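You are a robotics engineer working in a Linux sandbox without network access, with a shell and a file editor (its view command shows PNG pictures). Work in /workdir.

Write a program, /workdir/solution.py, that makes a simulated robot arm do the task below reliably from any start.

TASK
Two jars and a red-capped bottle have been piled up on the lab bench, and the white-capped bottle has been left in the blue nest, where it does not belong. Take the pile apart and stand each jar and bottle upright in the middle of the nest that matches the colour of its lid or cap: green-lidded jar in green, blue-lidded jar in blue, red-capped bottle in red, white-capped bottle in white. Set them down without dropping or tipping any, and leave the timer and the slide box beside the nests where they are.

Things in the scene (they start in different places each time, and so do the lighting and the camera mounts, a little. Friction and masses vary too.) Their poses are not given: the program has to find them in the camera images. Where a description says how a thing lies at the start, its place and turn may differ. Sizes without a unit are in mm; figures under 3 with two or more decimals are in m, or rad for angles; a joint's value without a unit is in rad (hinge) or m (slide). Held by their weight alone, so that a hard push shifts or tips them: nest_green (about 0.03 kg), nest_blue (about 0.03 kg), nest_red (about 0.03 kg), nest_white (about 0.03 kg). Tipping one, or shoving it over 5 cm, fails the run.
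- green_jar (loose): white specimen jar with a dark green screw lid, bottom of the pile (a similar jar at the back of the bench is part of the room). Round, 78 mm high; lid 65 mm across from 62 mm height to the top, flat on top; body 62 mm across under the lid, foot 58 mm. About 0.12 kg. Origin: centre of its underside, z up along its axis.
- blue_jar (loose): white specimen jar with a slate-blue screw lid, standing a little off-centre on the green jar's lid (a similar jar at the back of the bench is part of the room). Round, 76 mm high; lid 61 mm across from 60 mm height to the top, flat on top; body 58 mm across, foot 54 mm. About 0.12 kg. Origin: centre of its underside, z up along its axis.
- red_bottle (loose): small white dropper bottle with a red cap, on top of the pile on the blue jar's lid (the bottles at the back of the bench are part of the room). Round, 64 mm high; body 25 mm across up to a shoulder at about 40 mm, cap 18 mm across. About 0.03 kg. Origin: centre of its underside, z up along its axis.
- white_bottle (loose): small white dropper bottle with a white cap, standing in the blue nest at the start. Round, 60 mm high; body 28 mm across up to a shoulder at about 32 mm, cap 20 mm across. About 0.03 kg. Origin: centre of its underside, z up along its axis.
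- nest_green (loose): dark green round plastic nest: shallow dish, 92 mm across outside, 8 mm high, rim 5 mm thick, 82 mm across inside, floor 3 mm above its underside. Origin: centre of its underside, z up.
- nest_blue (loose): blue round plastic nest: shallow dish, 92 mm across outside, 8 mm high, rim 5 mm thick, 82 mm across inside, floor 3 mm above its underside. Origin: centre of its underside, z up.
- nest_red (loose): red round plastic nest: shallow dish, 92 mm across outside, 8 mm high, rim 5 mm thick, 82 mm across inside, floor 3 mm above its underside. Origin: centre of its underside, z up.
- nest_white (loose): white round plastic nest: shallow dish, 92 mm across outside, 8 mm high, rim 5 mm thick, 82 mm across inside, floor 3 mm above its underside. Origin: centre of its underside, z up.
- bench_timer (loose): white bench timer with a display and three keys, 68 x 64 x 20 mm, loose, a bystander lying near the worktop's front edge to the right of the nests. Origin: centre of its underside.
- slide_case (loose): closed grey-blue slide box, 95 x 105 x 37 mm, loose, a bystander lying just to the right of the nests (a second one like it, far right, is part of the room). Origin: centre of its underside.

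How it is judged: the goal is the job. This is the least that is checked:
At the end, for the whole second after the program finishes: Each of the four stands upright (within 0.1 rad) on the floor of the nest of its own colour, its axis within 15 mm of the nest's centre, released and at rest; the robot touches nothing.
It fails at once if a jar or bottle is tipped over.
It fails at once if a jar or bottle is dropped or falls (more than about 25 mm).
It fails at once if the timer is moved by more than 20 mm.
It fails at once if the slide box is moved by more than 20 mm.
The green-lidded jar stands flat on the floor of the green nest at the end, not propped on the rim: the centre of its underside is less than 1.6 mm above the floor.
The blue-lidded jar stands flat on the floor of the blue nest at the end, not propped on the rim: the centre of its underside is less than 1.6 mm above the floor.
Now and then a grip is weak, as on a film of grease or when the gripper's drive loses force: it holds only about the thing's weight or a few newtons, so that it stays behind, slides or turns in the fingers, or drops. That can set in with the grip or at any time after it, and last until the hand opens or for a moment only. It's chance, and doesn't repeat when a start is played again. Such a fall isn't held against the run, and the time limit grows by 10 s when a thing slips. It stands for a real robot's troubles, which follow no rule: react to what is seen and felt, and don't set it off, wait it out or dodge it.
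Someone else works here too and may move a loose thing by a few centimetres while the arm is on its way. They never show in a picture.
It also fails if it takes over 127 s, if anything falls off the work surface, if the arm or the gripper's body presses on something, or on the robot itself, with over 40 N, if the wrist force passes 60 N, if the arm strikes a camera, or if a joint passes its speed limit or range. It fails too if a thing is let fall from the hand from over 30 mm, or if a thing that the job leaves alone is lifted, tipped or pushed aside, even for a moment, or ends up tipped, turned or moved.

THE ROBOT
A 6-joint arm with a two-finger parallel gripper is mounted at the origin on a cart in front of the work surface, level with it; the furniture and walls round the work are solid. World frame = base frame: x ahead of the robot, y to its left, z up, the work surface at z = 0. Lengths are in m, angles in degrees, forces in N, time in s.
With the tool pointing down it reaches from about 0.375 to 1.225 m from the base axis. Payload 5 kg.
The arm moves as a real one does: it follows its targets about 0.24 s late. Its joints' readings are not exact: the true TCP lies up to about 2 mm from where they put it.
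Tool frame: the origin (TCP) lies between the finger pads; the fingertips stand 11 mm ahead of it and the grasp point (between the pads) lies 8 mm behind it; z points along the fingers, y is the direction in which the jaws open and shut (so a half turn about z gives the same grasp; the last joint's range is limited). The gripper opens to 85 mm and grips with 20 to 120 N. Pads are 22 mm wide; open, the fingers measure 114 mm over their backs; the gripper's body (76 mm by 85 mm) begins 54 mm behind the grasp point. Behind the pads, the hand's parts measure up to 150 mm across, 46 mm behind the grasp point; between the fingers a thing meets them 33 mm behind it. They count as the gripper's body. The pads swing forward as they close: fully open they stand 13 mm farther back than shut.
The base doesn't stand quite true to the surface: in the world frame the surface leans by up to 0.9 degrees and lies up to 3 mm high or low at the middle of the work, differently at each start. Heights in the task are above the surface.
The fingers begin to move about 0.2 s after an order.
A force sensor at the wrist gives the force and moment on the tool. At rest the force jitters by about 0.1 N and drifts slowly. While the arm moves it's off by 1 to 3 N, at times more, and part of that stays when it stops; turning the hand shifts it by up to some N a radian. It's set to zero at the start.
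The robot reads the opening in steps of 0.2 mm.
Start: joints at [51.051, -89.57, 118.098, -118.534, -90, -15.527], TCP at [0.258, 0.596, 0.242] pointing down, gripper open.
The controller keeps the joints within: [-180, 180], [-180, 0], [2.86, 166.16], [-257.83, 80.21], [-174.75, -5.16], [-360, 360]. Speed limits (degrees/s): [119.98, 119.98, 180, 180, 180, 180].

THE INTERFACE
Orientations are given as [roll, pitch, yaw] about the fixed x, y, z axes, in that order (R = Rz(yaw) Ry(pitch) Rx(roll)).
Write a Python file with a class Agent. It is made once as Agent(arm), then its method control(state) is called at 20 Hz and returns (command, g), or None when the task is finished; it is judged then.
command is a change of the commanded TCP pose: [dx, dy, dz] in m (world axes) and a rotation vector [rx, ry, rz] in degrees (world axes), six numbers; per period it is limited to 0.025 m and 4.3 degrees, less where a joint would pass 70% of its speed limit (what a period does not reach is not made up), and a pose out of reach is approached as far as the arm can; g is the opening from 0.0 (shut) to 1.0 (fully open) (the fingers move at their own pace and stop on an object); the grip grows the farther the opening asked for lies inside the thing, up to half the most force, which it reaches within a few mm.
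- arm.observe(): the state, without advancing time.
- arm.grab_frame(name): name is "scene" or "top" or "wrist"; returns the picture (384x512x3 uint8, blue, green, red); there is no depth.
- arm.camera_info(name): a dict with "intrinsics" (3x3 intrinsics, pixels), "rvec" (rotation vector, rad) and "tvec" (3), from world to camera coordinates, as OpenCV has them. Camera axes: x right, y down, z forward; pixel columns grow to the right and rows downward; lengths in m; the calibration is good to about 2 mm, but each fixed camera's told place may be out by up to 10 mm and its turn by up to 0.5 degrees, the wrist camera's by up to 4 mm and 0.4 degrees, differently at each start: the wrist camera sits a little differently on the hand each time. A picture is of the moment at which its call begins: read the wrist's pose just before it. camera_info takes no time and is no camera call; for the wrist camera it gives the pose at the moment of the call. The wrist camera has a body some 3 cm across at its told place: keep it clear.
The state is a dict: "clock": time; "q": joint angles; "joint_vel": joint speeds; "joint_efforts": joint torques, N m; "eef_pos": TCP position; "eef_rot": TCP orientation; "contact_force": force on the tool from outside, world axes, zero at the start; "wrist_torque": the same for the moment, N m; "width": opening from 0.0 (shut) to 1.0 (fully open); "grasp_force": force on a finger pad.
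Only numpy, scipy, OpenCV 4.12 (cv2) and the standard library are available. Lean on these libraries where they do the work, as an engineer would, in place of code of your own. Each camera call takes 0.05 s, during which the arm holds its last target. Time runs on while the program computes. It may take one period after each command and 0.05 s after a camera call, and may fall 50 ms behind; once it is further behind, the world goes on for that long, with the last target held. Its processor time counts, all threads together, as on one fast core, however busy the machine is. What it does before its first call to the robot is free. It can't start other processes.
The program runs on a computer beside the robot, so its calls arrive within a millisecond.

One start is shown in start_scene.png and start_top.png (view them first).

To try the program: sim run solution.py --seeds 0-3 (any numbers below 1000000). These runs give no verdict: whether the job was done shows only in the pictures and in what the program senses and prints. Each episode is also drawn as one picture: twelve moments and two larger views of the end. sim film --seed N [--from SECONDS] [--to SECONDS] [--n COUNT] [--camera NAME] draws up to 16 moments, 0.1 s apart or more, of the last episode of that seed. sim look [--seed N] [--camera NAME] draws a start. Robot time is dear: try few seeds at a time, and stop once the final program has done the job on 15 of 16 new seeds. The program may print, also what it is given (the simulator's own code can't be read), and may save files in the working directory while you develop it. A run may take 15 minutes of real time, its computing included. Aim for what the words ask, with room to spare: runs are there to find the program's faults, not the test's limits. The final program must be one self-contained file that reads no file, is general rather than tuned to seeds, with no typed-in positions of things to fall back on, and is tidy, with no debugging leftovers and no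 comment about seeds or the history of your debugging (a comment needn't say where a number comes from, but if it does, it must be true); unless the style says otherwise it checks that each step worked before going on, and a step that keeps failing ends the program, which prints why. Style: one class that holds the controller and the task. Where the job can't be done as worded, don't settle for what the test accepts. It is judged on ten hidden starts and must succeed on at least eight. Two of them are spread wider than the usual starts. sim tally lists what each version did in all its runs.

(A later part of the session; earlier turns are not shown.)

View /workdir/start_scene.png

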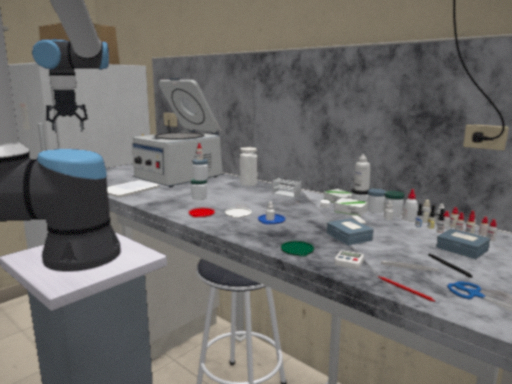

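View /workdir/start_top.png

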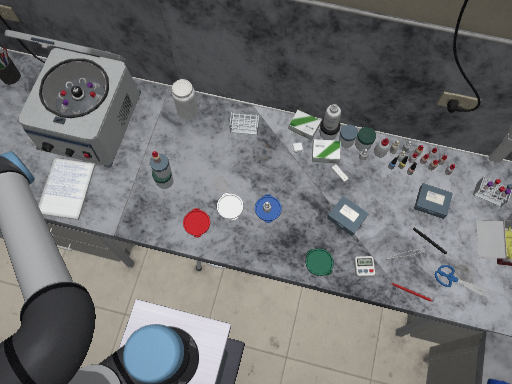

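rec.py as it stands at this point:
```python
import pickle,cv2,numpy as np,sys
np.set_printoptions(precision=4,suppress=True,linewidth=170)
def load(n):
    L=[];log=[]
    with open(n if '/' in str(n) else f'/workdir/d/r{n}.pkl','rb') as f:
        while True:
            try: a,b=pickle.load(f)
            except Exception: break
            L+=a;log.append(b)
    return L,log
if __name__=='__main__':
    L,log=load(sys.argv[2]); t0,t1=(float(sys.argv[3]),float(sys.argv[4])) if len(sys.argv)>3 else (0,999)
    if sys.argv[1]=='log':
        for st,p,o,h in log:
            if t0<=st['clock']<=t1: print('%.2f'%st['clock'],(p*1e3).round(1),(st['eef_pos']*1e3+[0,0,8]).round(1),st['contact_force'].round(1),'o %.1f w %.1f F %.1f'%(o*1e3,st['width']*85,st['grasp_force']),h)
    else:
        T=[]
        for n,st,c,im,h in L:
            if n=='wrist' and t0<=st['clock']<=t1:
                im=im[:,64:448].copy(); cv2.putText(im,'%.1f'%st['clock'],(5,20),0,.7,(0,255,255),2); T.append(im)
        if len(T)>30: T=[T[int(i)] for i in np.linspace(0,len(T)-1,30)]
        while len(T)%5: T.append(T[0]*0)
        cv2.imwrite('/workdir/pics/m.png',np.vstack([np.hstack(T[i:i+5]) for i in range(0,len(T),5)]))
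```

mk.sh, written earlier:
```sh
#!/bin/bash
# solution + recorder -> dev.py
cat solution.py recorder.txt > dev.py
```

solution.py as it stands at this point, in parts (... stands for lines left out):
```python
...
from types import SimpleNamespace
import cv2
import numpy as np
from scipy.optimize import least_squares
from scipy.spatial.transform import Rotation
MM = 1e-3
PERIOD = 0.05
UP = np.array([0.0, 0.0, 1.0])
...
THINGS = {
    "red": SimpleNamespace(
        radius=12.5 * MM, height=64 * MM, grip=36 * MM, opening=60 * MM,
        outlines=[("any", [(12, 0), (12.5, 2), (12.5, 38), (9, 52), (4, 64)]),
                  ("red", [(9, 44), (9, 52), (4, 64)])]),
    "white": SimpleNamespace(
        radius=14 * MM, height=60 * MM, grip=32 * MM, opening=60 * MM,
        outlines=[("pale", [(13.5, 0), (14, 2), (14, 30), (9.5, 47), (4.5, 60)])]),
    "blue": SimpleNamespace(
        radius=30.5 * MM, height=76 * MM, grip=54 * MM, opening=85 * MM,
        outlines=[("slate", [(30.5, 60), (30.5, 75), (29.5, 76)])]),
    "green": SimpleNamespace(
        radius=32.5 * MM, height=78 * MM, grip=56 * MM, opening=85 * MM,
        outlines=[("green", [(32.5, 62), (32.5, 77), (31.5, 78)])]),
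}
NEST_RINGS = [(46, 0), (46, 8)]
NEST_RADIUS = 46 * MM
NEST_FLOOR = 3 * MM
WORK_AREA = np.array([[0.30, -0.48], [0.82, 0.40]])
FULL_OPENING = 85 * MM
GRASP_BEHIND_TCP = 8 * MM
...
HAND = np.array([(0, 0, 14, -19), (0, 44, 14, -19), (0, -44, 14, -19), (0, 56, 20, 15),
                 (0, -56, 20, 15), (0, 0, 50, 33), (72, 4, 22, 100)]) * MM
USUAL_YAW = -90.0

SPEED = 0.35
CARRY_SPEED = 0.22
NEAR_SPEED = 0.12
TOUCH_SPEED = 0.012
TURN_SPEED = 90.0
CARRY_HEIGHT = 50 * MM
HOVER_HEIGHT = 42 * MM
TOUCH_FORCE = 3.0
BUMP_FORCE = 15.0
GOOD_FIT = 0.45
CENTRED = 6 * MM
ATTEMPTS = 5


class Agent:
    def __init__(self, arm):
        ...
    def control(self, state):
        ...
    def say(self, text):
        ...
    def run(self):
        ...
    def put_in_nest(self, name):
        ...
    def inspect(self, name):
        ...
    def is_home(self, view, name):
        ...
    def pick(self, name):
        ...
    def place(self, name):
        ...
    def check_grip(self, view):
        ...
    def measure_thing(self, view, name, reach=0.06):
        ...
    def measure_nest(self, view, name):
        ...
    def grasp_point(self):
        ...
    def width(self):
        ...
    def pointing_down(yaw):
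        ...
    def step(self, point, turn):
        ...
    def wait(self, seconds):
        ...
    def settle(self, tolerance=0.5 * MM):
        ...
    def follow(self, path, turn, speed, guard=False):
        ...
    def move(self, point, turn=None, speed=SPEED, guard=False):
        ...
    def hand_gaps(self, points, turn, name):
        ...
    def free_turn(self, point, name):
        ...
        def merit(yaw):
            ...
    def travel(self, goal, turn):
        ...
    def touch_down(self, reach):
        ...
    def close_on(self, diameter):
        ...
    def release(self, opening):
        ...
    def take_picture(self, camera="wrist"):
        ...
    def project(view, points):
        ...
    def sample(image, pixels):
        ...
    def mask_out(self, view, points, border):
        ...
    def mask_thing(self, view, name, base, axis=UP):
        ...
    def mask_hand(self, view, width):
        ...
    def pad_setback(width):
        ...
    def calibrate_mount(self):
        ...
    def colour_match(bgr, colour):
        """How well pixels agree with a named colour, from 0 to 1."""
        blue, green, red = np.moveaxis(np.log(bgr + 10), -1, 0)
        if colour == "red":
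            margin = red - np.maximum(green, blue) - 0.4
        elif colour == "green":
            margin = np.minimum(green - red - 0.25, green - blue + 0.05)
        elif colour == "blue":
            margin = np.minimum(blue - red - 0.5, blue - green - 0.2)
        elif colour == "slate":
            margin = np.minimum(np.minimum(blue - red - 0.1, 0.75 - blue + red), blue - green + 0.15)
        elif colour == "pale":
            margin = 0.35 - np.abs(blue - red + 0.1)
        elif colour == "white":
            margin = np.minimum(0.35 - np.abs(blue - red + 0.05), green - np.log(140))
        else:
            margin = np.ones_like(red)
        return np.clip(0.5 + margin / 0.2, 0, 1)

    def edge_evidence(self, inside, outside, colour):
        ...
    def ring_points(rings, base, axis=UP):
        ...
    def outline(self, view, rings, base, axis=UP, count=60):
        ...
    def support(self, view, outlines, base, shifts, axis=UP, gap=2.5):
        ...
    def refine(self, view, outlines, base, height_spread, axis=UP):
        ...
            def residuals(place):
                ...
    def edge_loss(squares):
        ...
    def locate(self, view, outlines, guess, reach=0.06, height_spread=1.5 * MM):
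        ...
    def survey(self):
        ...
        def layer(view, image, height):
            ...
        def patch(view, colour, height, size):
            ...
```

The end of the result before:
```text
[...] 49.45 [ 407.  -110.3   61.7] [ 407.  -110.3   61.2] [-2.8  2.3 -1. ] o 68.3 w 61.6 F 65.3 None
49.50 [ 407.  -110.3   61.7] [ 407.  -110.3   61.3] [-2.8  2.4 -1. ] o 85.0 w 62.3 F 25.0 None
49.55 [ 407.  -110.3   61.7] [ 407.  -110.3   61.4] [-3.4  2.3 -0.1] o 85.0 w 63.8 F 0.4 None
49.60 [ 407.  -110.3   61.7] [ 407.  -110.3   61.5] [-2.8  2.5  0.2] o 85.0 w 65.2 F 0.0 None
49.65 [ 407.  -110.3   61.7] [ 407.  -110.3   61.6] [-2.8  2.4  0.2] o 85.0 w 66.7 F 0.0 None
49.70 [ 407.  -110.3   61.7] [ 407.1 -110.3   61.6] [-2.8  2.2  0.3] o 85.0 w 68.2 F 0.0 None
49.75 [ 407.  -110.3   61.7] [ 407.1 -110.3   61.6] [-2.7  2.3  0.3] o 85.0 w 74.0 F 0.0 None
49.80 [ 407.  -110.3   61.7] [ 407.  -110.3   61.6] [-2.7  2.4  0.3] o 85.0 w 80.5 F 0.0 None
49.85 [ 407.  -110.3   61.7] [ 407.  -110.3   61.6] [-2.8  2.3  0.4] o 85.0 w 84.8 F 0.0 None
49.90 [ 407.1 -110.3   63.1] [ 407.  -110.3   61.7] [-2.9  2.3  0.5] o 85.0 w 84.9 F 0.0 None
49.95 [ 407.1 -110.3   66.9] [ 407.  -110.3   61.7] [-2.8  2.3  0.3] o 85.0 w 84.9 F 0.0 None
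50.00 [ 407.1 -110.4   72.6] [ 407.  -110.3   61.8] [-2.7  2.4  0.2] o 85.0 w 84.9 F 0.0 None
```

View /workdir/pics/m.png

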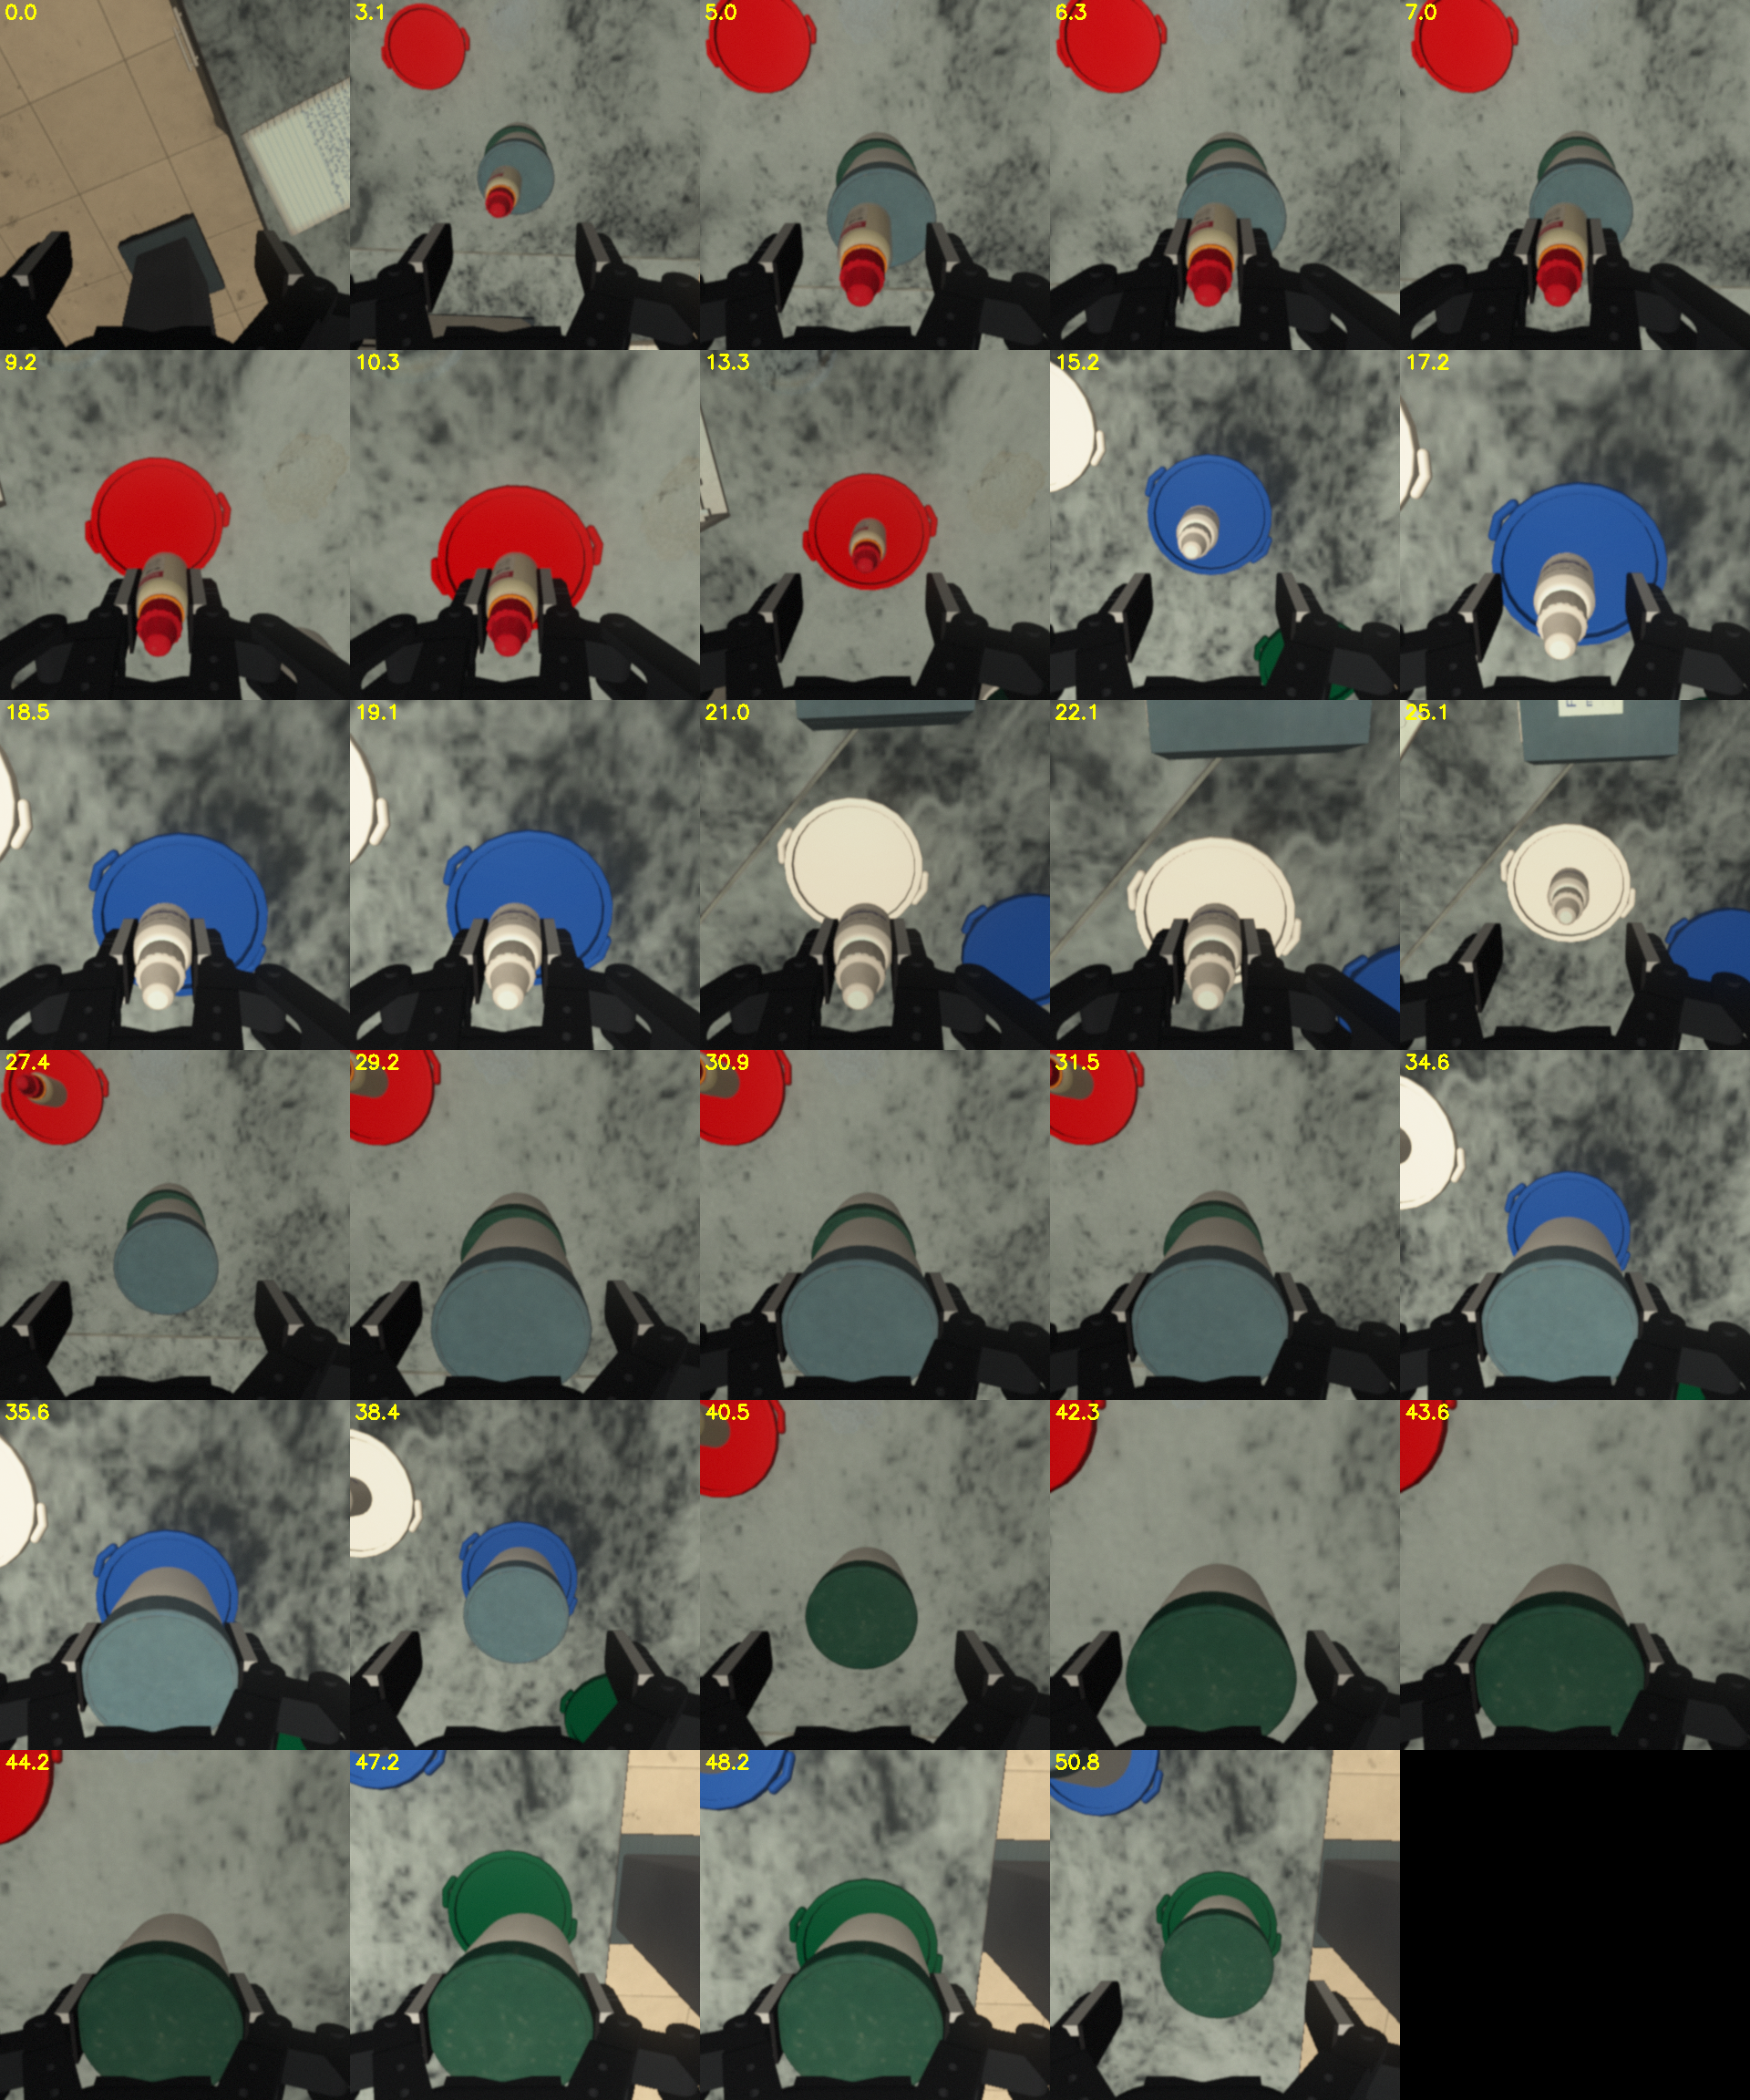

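```bash
cd /workdir; python3 - <<'E'
from rec import *
for n in (21712,33014):
    L,_=load(n)
    for l in L:
        if 27<l[1]['clock']<39:
            im=l[3]; f=lambda y,x: (lambda c:(c.round(),np.log(c[:2]+10)-np.log(c[2]+10)))(im[y-1:y+2,x-3:x+4].mean((0,1)))
            print(n,round(l[1]['clock'],1),f(250,250),f(221,250),f(100,400))
E
python3 - <<'E'
s=open('/workdir/solution.py').read()
s=s.replace("margin = np.minimum(np.minimum(blue - red - 0.1, 0.75 - blue + red), blue - green + 0.15)","margin = np.minimum(0.37 - np.abs(blue - red - 0.38), blue - green + 0.22)")
s=s.replace("TOUCH_SPEED = 0.012","TOUCH_SPEED = 0.008").replace("TOUCH_FORCE = 3.0","TOUCH_FORCE = 2.0")
open('/workdir/solution.py','w').write(s)
E
./mk.sh; sim run dev.py --seeds 3-8 > o.txt; grep -v -E "inhand|  nest|  thing|  lid|touch \[" o.txt; grep -E "q 0\.[0-7]|F [0-4]" o.txt
```

```text
21712 27.4 (array([93., 95., 76.]), array([0.1821, 0.1977])) (array([95., 97., 79.]), array([0.1651, 0.1858])) (array([109., 121., 116.]), array([-0.0604,  0.0367]))
21712 29.2 (array([ 98., 101.,  82.]), array([0.1614, 0.19  ])) (array([45., 46., 40.]), array([0.1021, 0.1158])) (array([108., 120., 115.]), array([-0.0607,  0.0354]))
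21712 30.9 (array([100., 102.,  83.]), array([0.1678, 0.1909])) (array([45., 46., 40.]), array([0.1015, 0.1161])) (array([108., 120., 116.]), array([-0.062 ,  0.0324]))
21712 31.5 (array([100., 102.,  83.]), array([0.1669, 0.1896])) (array([46., 47., 40.]), array([0.1055, 0.114 ])) (array([107., 118., 114.]), array([-0.0648,  0.0317]))
21712 34.6 (array([126., 129., 106.]), array([0.1624, 0.1852])) (array([59., 58., 51.]), array([0.1288, 0.1177])) (array([111., 122., 118.]), array([-0.0543,  0.0301]))
21712 35.6 (array([132., 135., 110.]), array([0.1627, 0.184 ])) (array([62., 62., 53.]), array([0.133 , 0.1244])) (array([107., 117., 113.]), array([-0.0476,  0.0327]))
21712 38.4 (array([114., 116.,  94.]), array([0.1797, 0.1957])) (array([116., 118.,  96.]), array([0.1691, 0.1845])) (array([109., 119., 116.]), array([-0.0592,  0.0258]))
33014 27.9 (array([106.,  93.,  73.]), array([0.3333, 0.2135])) (array([109.,  96.,  76.]), array([0.3266, 0.2099])) (array([91., 94., 90.]), array([0.0166, 0.0408]))
33014 29.8 (array([109.,  96.,  76.]), array([0.3196, 0.206 ])) (array([31., 29., 24.]), array([0.1777, 0.141 ])) (array([92., 96., 91.]), array([0.0117, 0.0442]))
33014 31.1 (array([108.,  95.,  76.]), array([0.3195, 0.2056])) (array([30., 29., 24.]), array([0.1631, 0.1439])) (array([92., 95., 90.]), array([0.0193, 0.0501]))
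33014 31.6 (array([108.,  95.,  75.]), array([0.3212, 0.2053])) (array([30., 29., 24.]), array([0.1719, 0.1503])) (array([84., 86., 82.]), array([0.0189, 0.0424]))
33014 36.2 (array([137., 121.,  98.]), array([0.3127, 0.1987])) (array([41., 40., 33.]), array([0.172 , 0.1408])) (array([104., 106., 100.]), array([0.0315, 0.0526]))
33014 37.1 (array([137., 121.,  97.]), array([0.3128, 0.1992])) (array([41., 39., 33.]), array([0.1734, 0.1362])) (array([84., 86., 81.]), array([0.037 , 0.0495]))
seed 3: ran (55.05 s)
  peaks (forces smoothed over 0.04 s; joint_speed as a share of its limit): {'wrist_N': 19.85, 'joint_speed': 0.37}; upsets: ['nest_green was moved 25 mm at 9.3 s']
  printed:
    /workdir/d/r22595.pkl
      16.2 s  red: stands 0.9 mm from the middle of its nest
      28.5 s  white: stands 0.5 mm from the middle of its nest
      42.0 s  blue: stands 0.3 mm from the middle of its nest
      52.6 s  green: its nest is not in sight
    Stopped: dev
seed 4: ran (54.25 s)
  peaks (forces smoothed over 0.04 s; joint_speed as a share of its limit): {'wrist_N': 15.48, 'joint_speed': 0.32}
  printed:
    /workdir/d/r55043.pkl
      14.9 s  red: stands 2.9 mm from the middle of its nest
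      27.0 s  white: stands 0.3 mm from the middle of its nest
      39.5 s  blue: stands 0.5 mm from the middle of its nest
      51.9 s  green: stands 0.2 mm from the middle of its nest
seed 5: ran (55.3 s)
  peaks (forces smoothed over 0.04 s; joint_speed as a share of its limit): {'wrist_N': 20.64, 'joint_speed': 0.3}
  printed:
    /workdir/d/r63552.pkl
      14.7 s  red: stands 2.8 mm from the middle of its nest
      27.8 s  white: stands 0.7 mm from the middle of its nest
      39.7 s  blue: stands 0.5 mm from the middle of its nest
      52.9 s  green: stands 0.3 mm from the middle of its nest
seed 6: ran (53.75 s)
  peaks (forces smoothed over 0.04 s; joint_speed as a share of its limit): {'wrist_N': 13.33, 'joint_speed': 0.3}
  printed:
    /workdir/d/r90630.pkl
      15.2 s  red: stands 1.8 mm from the middle of its nest
      26.8 s  white: stands 0.5 mm from the middle of its nest
      38.4 s  blue: stands 0.4 mm from the middle of its nest
      51.4 s  green: stands 0.1 mm from the middle of its nest
seed 7: ran (54.85 s)
  peaks (forces smoothed over 0.04 s; joint_speed as a share of its limit): {'wrist_N': 15.3, 'joint_speed': 0.3}
  printed:
    /workdir/d/r20080.pkl
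      13.8 s  red: stands 2.3 mm from the middle of its nest
      25.5 s  white: stands 1.1 mm from the middle of its nest
      38.4 s  blue: stands 0.6 mm from the middle of its nest
      52.5 s  green: stands 0.4 mm from the middle of its nest
seed 8: ran (56.4 s)
  peaks (forces smoothed over 0.04 s; joint_speed as a share of its limit): {'wrist_N': 26.07, 'joint_speed': 0.33}; upsets: ['nest_green was moved 16 mm at 10.4 s']
  printed:
    /workdir/d/r9236.pkl
      15.4 s  red: stands 2.1 mm from the middle of its nest
      27.0 s  white: stands 0.6 mm from the middle of its nest
      39.5 s  blue: stands 0.1 mm from the middle of its nest
      54.0 s  green: stands 0.3 mm from the middle of its nest
seed 3 drawn, picture: /workdir/pics/film_22_3.png
seed 4 drawn, picture: /workdir/pics/film_22_4.png
seed 5 drawn, picture: /workdir/pics/film_22_5.png
seed 6 drawn, picture: /workdir/pics/film_22_6.png
seed 7 drawn, picture: /workdir/pics/film_22_7.png
seed 8 drawn, picture: /workdir/pics/film_22_8.png
6 run
      25.1 s    inhand [-0.3 -0.2  0.3] q 0.79 0.51 w 25.4 F 59
       5.2 s    lid [670.6 116.8  77.1] q 0.78
       6.5 s    inhand [-1.4 -0.2  0.2] q 1.00 0.57 w 22.8 F 19
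       7.0 s    inhand [-1.4 -0.3  0.3] q 1.00 0.58 w 22.8 F 19
      10.1 s    inhand [-1.6 -0.2  0.5] q 1.00 0.58 w 22.8 F 19
      11.1 s    inhand [-1.7 -0.2  0.7] q 1.00 0.58 w 22.8 F 19
```

```bash
cd /workdir; grep -B8 "not in sight" o.txt; grep "touch \[" o.txt; python3 rec.py img 22595 44 60; python3 rec.py log 9236 51 52.5;  python3 rec.py log 63552 5.5 7.2
```

View /workdir/pics/m.png

```text
      42.0 s    nest blue [ 444.6 -260.3   -6.8] q 1.00 0.61
      42.0 s  blue: stands 0.3 mm from the middle of its nest
      44.5 s    thing green [394.2 212.1  -5.7] q 1.00 1.00
      46.4 s    thing green [393.7 211.8  -4.3] q 1.00 0.55
      48.0 s    inhand [0.1 0.1 0.1] q 1.00 0.27 w 62.5 F 62
      48.6 s    inhand [ 0.1 -0.   0. ] q 0.98 0.27 w 62.3 F 66
      52.6 s    inhand [0.1 0.1 0.1] q 1.00 0.27 w 62.3 F 66
      52.6 s    nest green [ 695.3 -106.8    0. ] q 1.00 0.18
      52.6 s  green: its nest is not in sight
      14.5 s  touch [ 0.17445778 -0.17363714 -0.06992078]
      26.8 s  touch [ 0.27748745 -0.11342631 -0.93058322]
      40.4 s  touch [ 0.29460884 -0.35995044  0.82080601]
      13.2 s  touch [ 0.30980996 -0.2182684  -3.56164974]
      25.3 s  touch [ 0.36951673 -0.17805426 -1.15463843]
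      37.9 s  touch [ 0.23587455 -0.25732318  1.19233354]
      50.2 s  touch [ 0.42343422 -0.27291596  2.82153019]
      12.9 s  touch [ 0.06414612 -0.05000717 -2.70335324]
      26.1 s  touch [ 0.37525644 -0.45193632 -1.49861966]
      38.0 s  touch [ 0.3772194  -0.12347577  1.18494258]
      51.2 s  touch [ 0.24771195 -0.24172175  0.36599343]
      13.6 s  touch [ 0.33015962 -0.27991607 -0.28346783]
      25.1 s  touch [ 0.22555503 -0.15023375 -2.11241815]
      36.7 s  touch [ 0.16918938 -0.06702888 -0.17742115]
      49.7 s  touch [ 0.2723926  -0.33580501  1.98940968]
      12.1 s  touch [ 0.26553921 -0.12507927 -0.1214004 ]
      23.8 s  touch [ 0.25874654 -0.23130086 -1.57478673]
      36.8 s  touch [ 0.1457039  -0.07852707 -0.20599441]
      50.8 s  touch [ 0.21163255 -0.25955716  0.75538645]
      13.8 s  touch [ 0.27745709 -0.26502391 -2.02400623]
      25.2 s  touch [ 0.56791952 -0.36566779 -1.88987848]
      37.8 s  touch [ 0.41982567 -0.27324396 -1.13068619]
      52.3 s  touch [ 0.19005085 -0.34661779 -0.44470912]
51.00 [ 402.5 -348.    65.9] [ 402.5 -347.8   72.3] [ 1.6  3.8 -1.5] o 50.5 w 61.6 F 65.4 green
51.05 [ 402.4 -348.    65.4] [ 402.5 -347.8   71.3] [ 1.7  3.7 -1.3] o 50.5 w 61.6 F 65.4 green
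51.10 [ 402.4 -348.    65. ] [ 402.5 -347.8   70.2] [ 1.7  3.9 -1.4] o 50.5 w 61.6 F 65.4 green
51.15 [ 402.4 -348.    64.6] [ 402.4 -347.9   69. ] [ 1.5  3.9 -1.4] o 50.5 w 61.6 F 65.4 green
51.20 [ 402.4 -348.    64.2] [ 402.4 -347.9   68. ] [ 1.8  3.9 -1.8] o 50.5 w 61.6 F 65.4 green
51.25 [ 402.4 -348.    63.8] [ 402.4 -347.9   67.1] [ 1.7  4.  -1.7] o 50.5 w 61.6 F 65.4 green
51.30 [ 402.4 -348.    63.4] [ 402.4 -347.9   66.4] [ 1.9  3.8 -1.6] o 50.5 w 61.6 F 65.4 green
51.35 [ 402.4 -348.    63. ] [ 402.4 -347.9   65.7] [ 1.8  3.8 -1.4] o 50.5 w 61.6 F 65.4 green
51.40 [ 402.4 -348.    62.6] [ 402.4 -347.9   65.1] [ 1.8  4.1 -1.4] o 50.5 w 61.6 F 65.4 green
51.45 [ 402.4 -348.    62.2] [ 402.4 -347.9   64.6] [ 1.7  3.9 -1.4] o 50.5 w 61.6 F 65.4 green
51.50 [ 402.4 -348.    61.8] [ 402.4 -347.9   64.1] [ 1.9  3.7 -1.6] o 50.5 w 61.6 F 65.4 green
51.55 [ 402.4 -348.    61.4] [ 402.4 -347.9   63.7] [ 1.8  3.8 -1.5] o 50.5 w 61.6 F 65.4 green
51.60 [ 402.4 -348.    61. ] [ 402.4 -347.9   63.2] [ 1.7  3.8 -1.7] o 50.5 w 61.6 F 65.4 green
51.65 [ 402.4 -348.    60.6] [ 402.4 -347.9   62.8] [ 1.7  4.  -1.8] o 50.5 w 61.6 F 65.4 green
51.70 [ 402.4 -348.    60.2] [ 402.4 -347.9   62.4] [ 1.8  4.2 -1.6] o 50.5 w 61.6 F 65.4 green
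51.75 [ 402.4 -348.    59.8] [ 402.4 -347.9   62. ] [ 1.9  4.  -1.5] o 50.5 w 61.6 F 65.4 green
51.80 [ 402.4 -348.    59.4] [ 402.4 -347.9   61.6] [ 1.8  3.8 -1.6] o 50.5 w 61.6 F 65.4 green
51.85 [ 402.4 -348.    59. ] [ 402.4 -347.9   61.2] [ 1.7  4.  -1.4] o 50.5 w 61.6 F 65.4 green
51.90 [ 402.4 -348.    58.6] [ 402.4 -347.9   60.8] [ 1.9  4.  -1.3] o 50.5 w 61.6 F 65.4 green
51.95 [ 402.4 -348.    58.2] [ 402.4 -347.9   60.4] [ 1.7  3.8 -1.3] o 50.5 w 61.6 F 65.4 green
52.00 [ 402.4 -348.    57.8] [ 402.4 -347.9   60. ] [ 1.7  4.  -1.6] o 50.5 w 61.6 F 65.4 green
52.05 [ 402.4 -348.    57.4] [ 402.4 -347.9   59.6] [ 1.8  3.9 -1.3] o 50.5 w 61.6 F 65.4 green
52.10 [ 402.4 -348.    57. ] [ 402.4 -347.9   59.2] [ 1.8  4.  -1.5] o 50.5 w 61.6 F 65.4 green
52.15 [ 402.4 -348.    56.6] [ 402.4 -347.9   58.7] [ 1.8  4.  -1.3] o 50.5 w 61.6 F 65.4 green
52.20 [ 402.4 -348.    56.2] [ 402.4 -347.9   58.4] [ 1.7  3.8 -1.7] o 50.5 w 61.6 F 65.4 green
52.25 [ 402.4 -348.    58.4] [ 402.5 -348.    58.1] [0.9 5.3 9.5] o 50.5 w 61.6 F 66.2 green
52.30 [ 402.4 -348.    58.4] [ 402.6 -348.4   58. ] [ 0.4  6.2 15.2] o 58.6 w 61.6 F 66.6 None
52.35 [ 402.4 -348.    58.4] [ 402.8 -348.6   58. ] [ 0.7  5.8 14.1] o 60.1 w 61.6 F 66.6 None
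52.40 [ 402.4 -348.    58.4] [ 402.8 -348.6   58. ] [1.9 4.1 8.3] o 61.6 w 61.6 F 66.1 None
52.45 [ 402.4 -348.    58.4] [ 402.7 -348.5   58.1] [2.3 3.1 3.7] o 63.1 w 61.6 F 65.8 None
52.50 [ 402.4 -348.    58.4] [ 402.6 -348.4   58.1] [2.3 3.6 2. ] o 64.6 w 61.6 F 65.7 None
5.50 [680.4 114.  187.6] [680.4 114.  187.6] [ 1.3 -1.9  0. ] o 28.5 w 46.8 F 0.0 None
5.55 [680.4 114.  187.6] [680.4 114.  187.6] [ 1.4 -2.  -0.1] o 27.0 w 39.5 F 0.0 None
5.60 [680.4 114.  187.6] [680.4 114.  187.6] [ 1.3 -2.  -0. ] o 25.5 w 33.5 F 0.0 None
5.65 [680.4 114.  187.6] [680.4 114.  187.6] [ 1.1 -1.9 -0.1] o 24.0 w 31.5 F 0.0 None
5.70 [680.4 114.  187.6] [680.4 114.  187.6] [ 1.3 -2.  -0. ] o 22.5 w 30.1 F 0.0 None
5.75 [680.4 114.  187.6] [680.4 114.  187.6] [ 1.3 -1.9  0. ] o 21.0 w 28.6 F 0.0 None
5.80 [680.4 114.  187.6] [680.4 114.  187.6] [ 1.3 -1.9  0.1] o 19.5 w 27.1 F 0.0 None
5.85 [680.4 114.  187.6] [680.4 114.  187.6] [ 1.3 -2.   0.2] o 18.0 w 25.5 F 0.0 None
5.90 [680.4 114.  187.6] [680.4 114.  187.6] [ 1.4 -2.   0. ] o 16.5 w 24.0 F 0.1 None
5.95 [680.4 114.  187.6] [680.5 114.  187.7] [ 1.2 -1.9  0.9] o 15.0 w 23.0 F 21.2 None
6.00 [680.4 114.  187.6] [680.6 114.  187.8] [ 1.2 -2.   2.3] o 13.5 w 22.1 F 50.8 None
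6.05 [680.4 114.  187.6] [680.6 114.  187.8] [ 1.3 -1.9  2.5] o 12.0 w 21.8 F 58.6 None
6.10 [680.4 114.  187.6] [680.6 114.  187.9] [ 1.1 -1.8  2.7] o 10.5 w 21.8 F 58.6 None
6.15 [680.4 114.  187.6] [680.6 114.  187.9] [ 1.2 -1.9  2.7] o 10.5 w 21.8 F 58.6 None
6.20 [680.4 114.  187.6] [680.5 114.  187.8] [ 1.2 -1.8  2.2] o 10.5 w 21.8 F 59.0 None
6.25 [680.4 114.  187.6] [680.5 114.  187.8] [ 1.5 -1.8  1.1] o 10.5 w 22.6 F 27.6 None
6.30 [680.4 114.  187.6] [680.5 114.  187.7] [ 1.5 -2.   1.1] o 10.5 w 22.8 F 19.6 None
6.35 [680.4 114.  187.6] [680.5 114.  187.7] [ 1.6 -2.   1.1] o 10.5 w 22.8 F 19.1 None
6.40 [680.4 114.  187.6] [680.5 114.  187.7] [ 1.5 -1.8  1.1] o 10.5 w 22.8 F 18.9 None
6.45 [680.4 114.  188.1] [680.5 114.  187.7] [ 1.5 -2.   1.1] o 10.5 w 22.8 F 18.9 red
6.55 [680.4 114.  189.5] [680.5 114.  187.7] [ 1.4 -1.9  1.2] o 10.5 w 22.8 F 18.9 red
6.60 [680.4 114.  191.4] [680.5 114.  187.8] [ 1.4 -1.9  0.4] o 10.5 w 22.8 F 18.8 red
6.65 [680.4 114.  193.6] [680.4 114.  187.9] [ 1.5 -1.9 -0.5] o 10.5 w 22.8 F 18.7 red
6.70 [680.4 114.  195.8] [680.3 114.  188.2] [ 1.2 -1.8 -0.4] o 10.5 w 22.8 F 18.7 red
6.75 [680.4 114.  197.7] [680.3 114.  189. ] [ 1.3 -2.4 -0.6] o 10.5 w 22.8 F 18.7 red
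6.80 [680.4 114.  199.1] [680.3 114.  190.2] [ 1.  -2.1 -0.7] o 10.5 w 22.8 F 18.7 red
6.85 [680.4 114.  199.6] [680.3 114.  191.6] [ 1.5 -1.8 -1. ] o 10.5 w 22.8 F 18.7 red
6.90 [680.4 114.  199.6] [680.3 114.  193.2] [ 1.1 -1.8 -0.9] o 10.5 w 22.8 F 18.7 red
6.95 [680.4 114.  199.6] [680.4 114.  194.8] [ 1.4 -1.7 -0.7] o 10.5 w 22.8 F 18.7 red
7.00 [680.4 114.  199.6] [680.4 114.  196.1] [ 1.3 -1.8 -0.5] o 10.5 w 22.8 F 18.7 red
7.05 [680.4 114.  200.3] [680.4 114.  197.1] [ 1.2 -2.  -0.4] o 10.5 w 22.8 F 18.7 red
7.15 [680.4 114.  201.9] [680.4 114.  198.4] [ 1.  -1.9 -0.5] o 10.5 w 22.8 F 18.7 red
7.20 [680.4 114.  203.4] [680.4 114.  198.8] [ 1.  -1.9 -0.5] o 10.5 w 22.8 F 18.7 red
```

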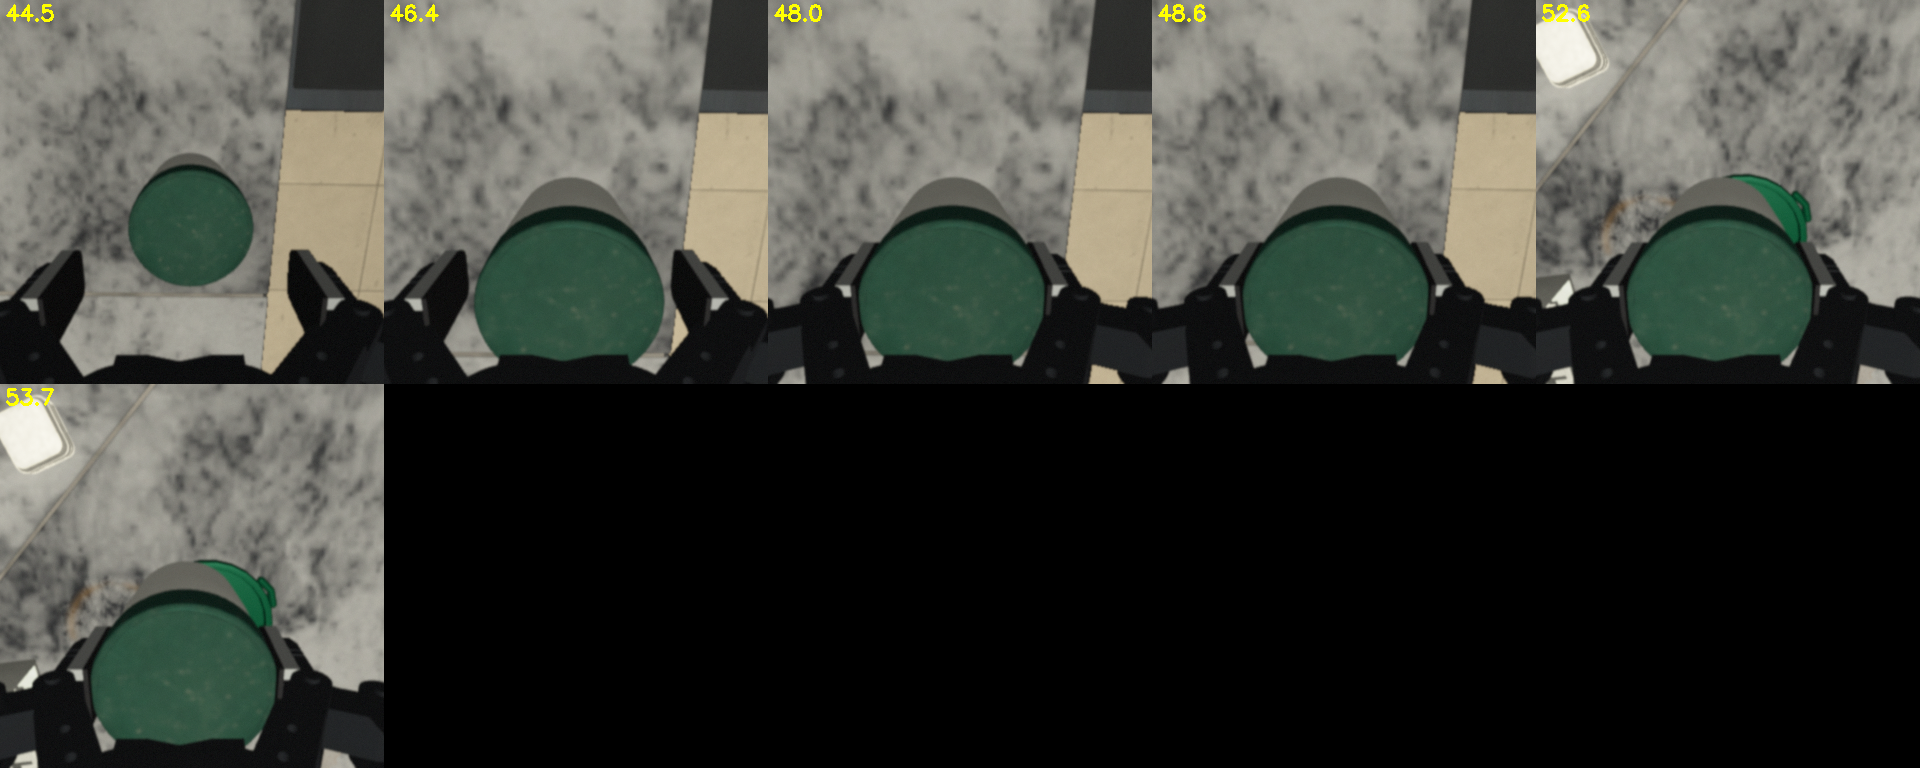

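```bash
cd /workdir; cp solution.py v1.py; cat v1.py recorder.txt > dev.py; cat >> dev.py <<'E'
_B2=Agent
class Agent(_B2):
    def put_in_nest(s,name):
        yield from s.inspect(name)
        yield from s.pick(name)
        p0=s.target.copy(); goal=s.nests[name]+(CARRY_HEIGHT+THINGS[name].grip)*UP
        D=np.linalg.norm((goal-p0)[:2])
        for c in s.travel(goal,s.turn):
            yield c
            if np.linalg.norm((s.target-p0)[:2])>.5*D and s.held: s.held=None; s.opening=.085; k=0
            if not s.held:
                k+=1
                if k>8: break
        s.say(f'{name} dropped {s.target}')
        s.places[name]=np.array([2.,2,0])
        yield from s.move(np.append(s.target[:2],.27)); yield from s.settle()
        s.take_picture(); yield from s.wait(1); s.take_picture()
E
sim run dev.py --seeds 4-5 | grep -v -E "inhand|  nest|  thing|  lid|touch \["
```

```text
seed 4: ran (44.05 s)
  peaks (forces smoothed over 0.04 s; joint_speed as a share of its limit): {'wrist_N': 9.9, 'joint_speed': 0.32}
  printed:
    /workdir/d/r55043.pkl
       9.4 s  red dropped [ 0.60303442 -0.18274922  0.086     ]
      19.1 s  white dropped [ 0.59567493 -0.14983843  0.082     ]
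      29.0 s  blue dropped [ 0.56268906 -0.24060508  0.104     ]
      39.1 s  green dropped [ 0.43353882 -0.04933449  0.106     ]
seed 5: ran (44.1 s)
  peaks (forces smoothed over 0.04 s; joint_speed as a share of its limit): {'wrist_N': 9.18, 'joint_speed': 0.29}
  printed:
    /workdir/d/r63552.pkl
       9.1 s  red dropped [ 0.50713028 -0.03405207  0.09419995]
      19.4 s  white dropped [ 0.47010572 -0.195815    0.082     ]
      29.1 s  blue dropped [0.59300498 0.02233621 0.10833388]
      39.2 s  green dropped [ 0.6011924  -0.18170234  0.106     ]
seed 4 drawn, picture: /workdir/pics/film_24_4.png
seed 5 drawn, picture: /workdir/pics/film_24_5.png
2 run
```

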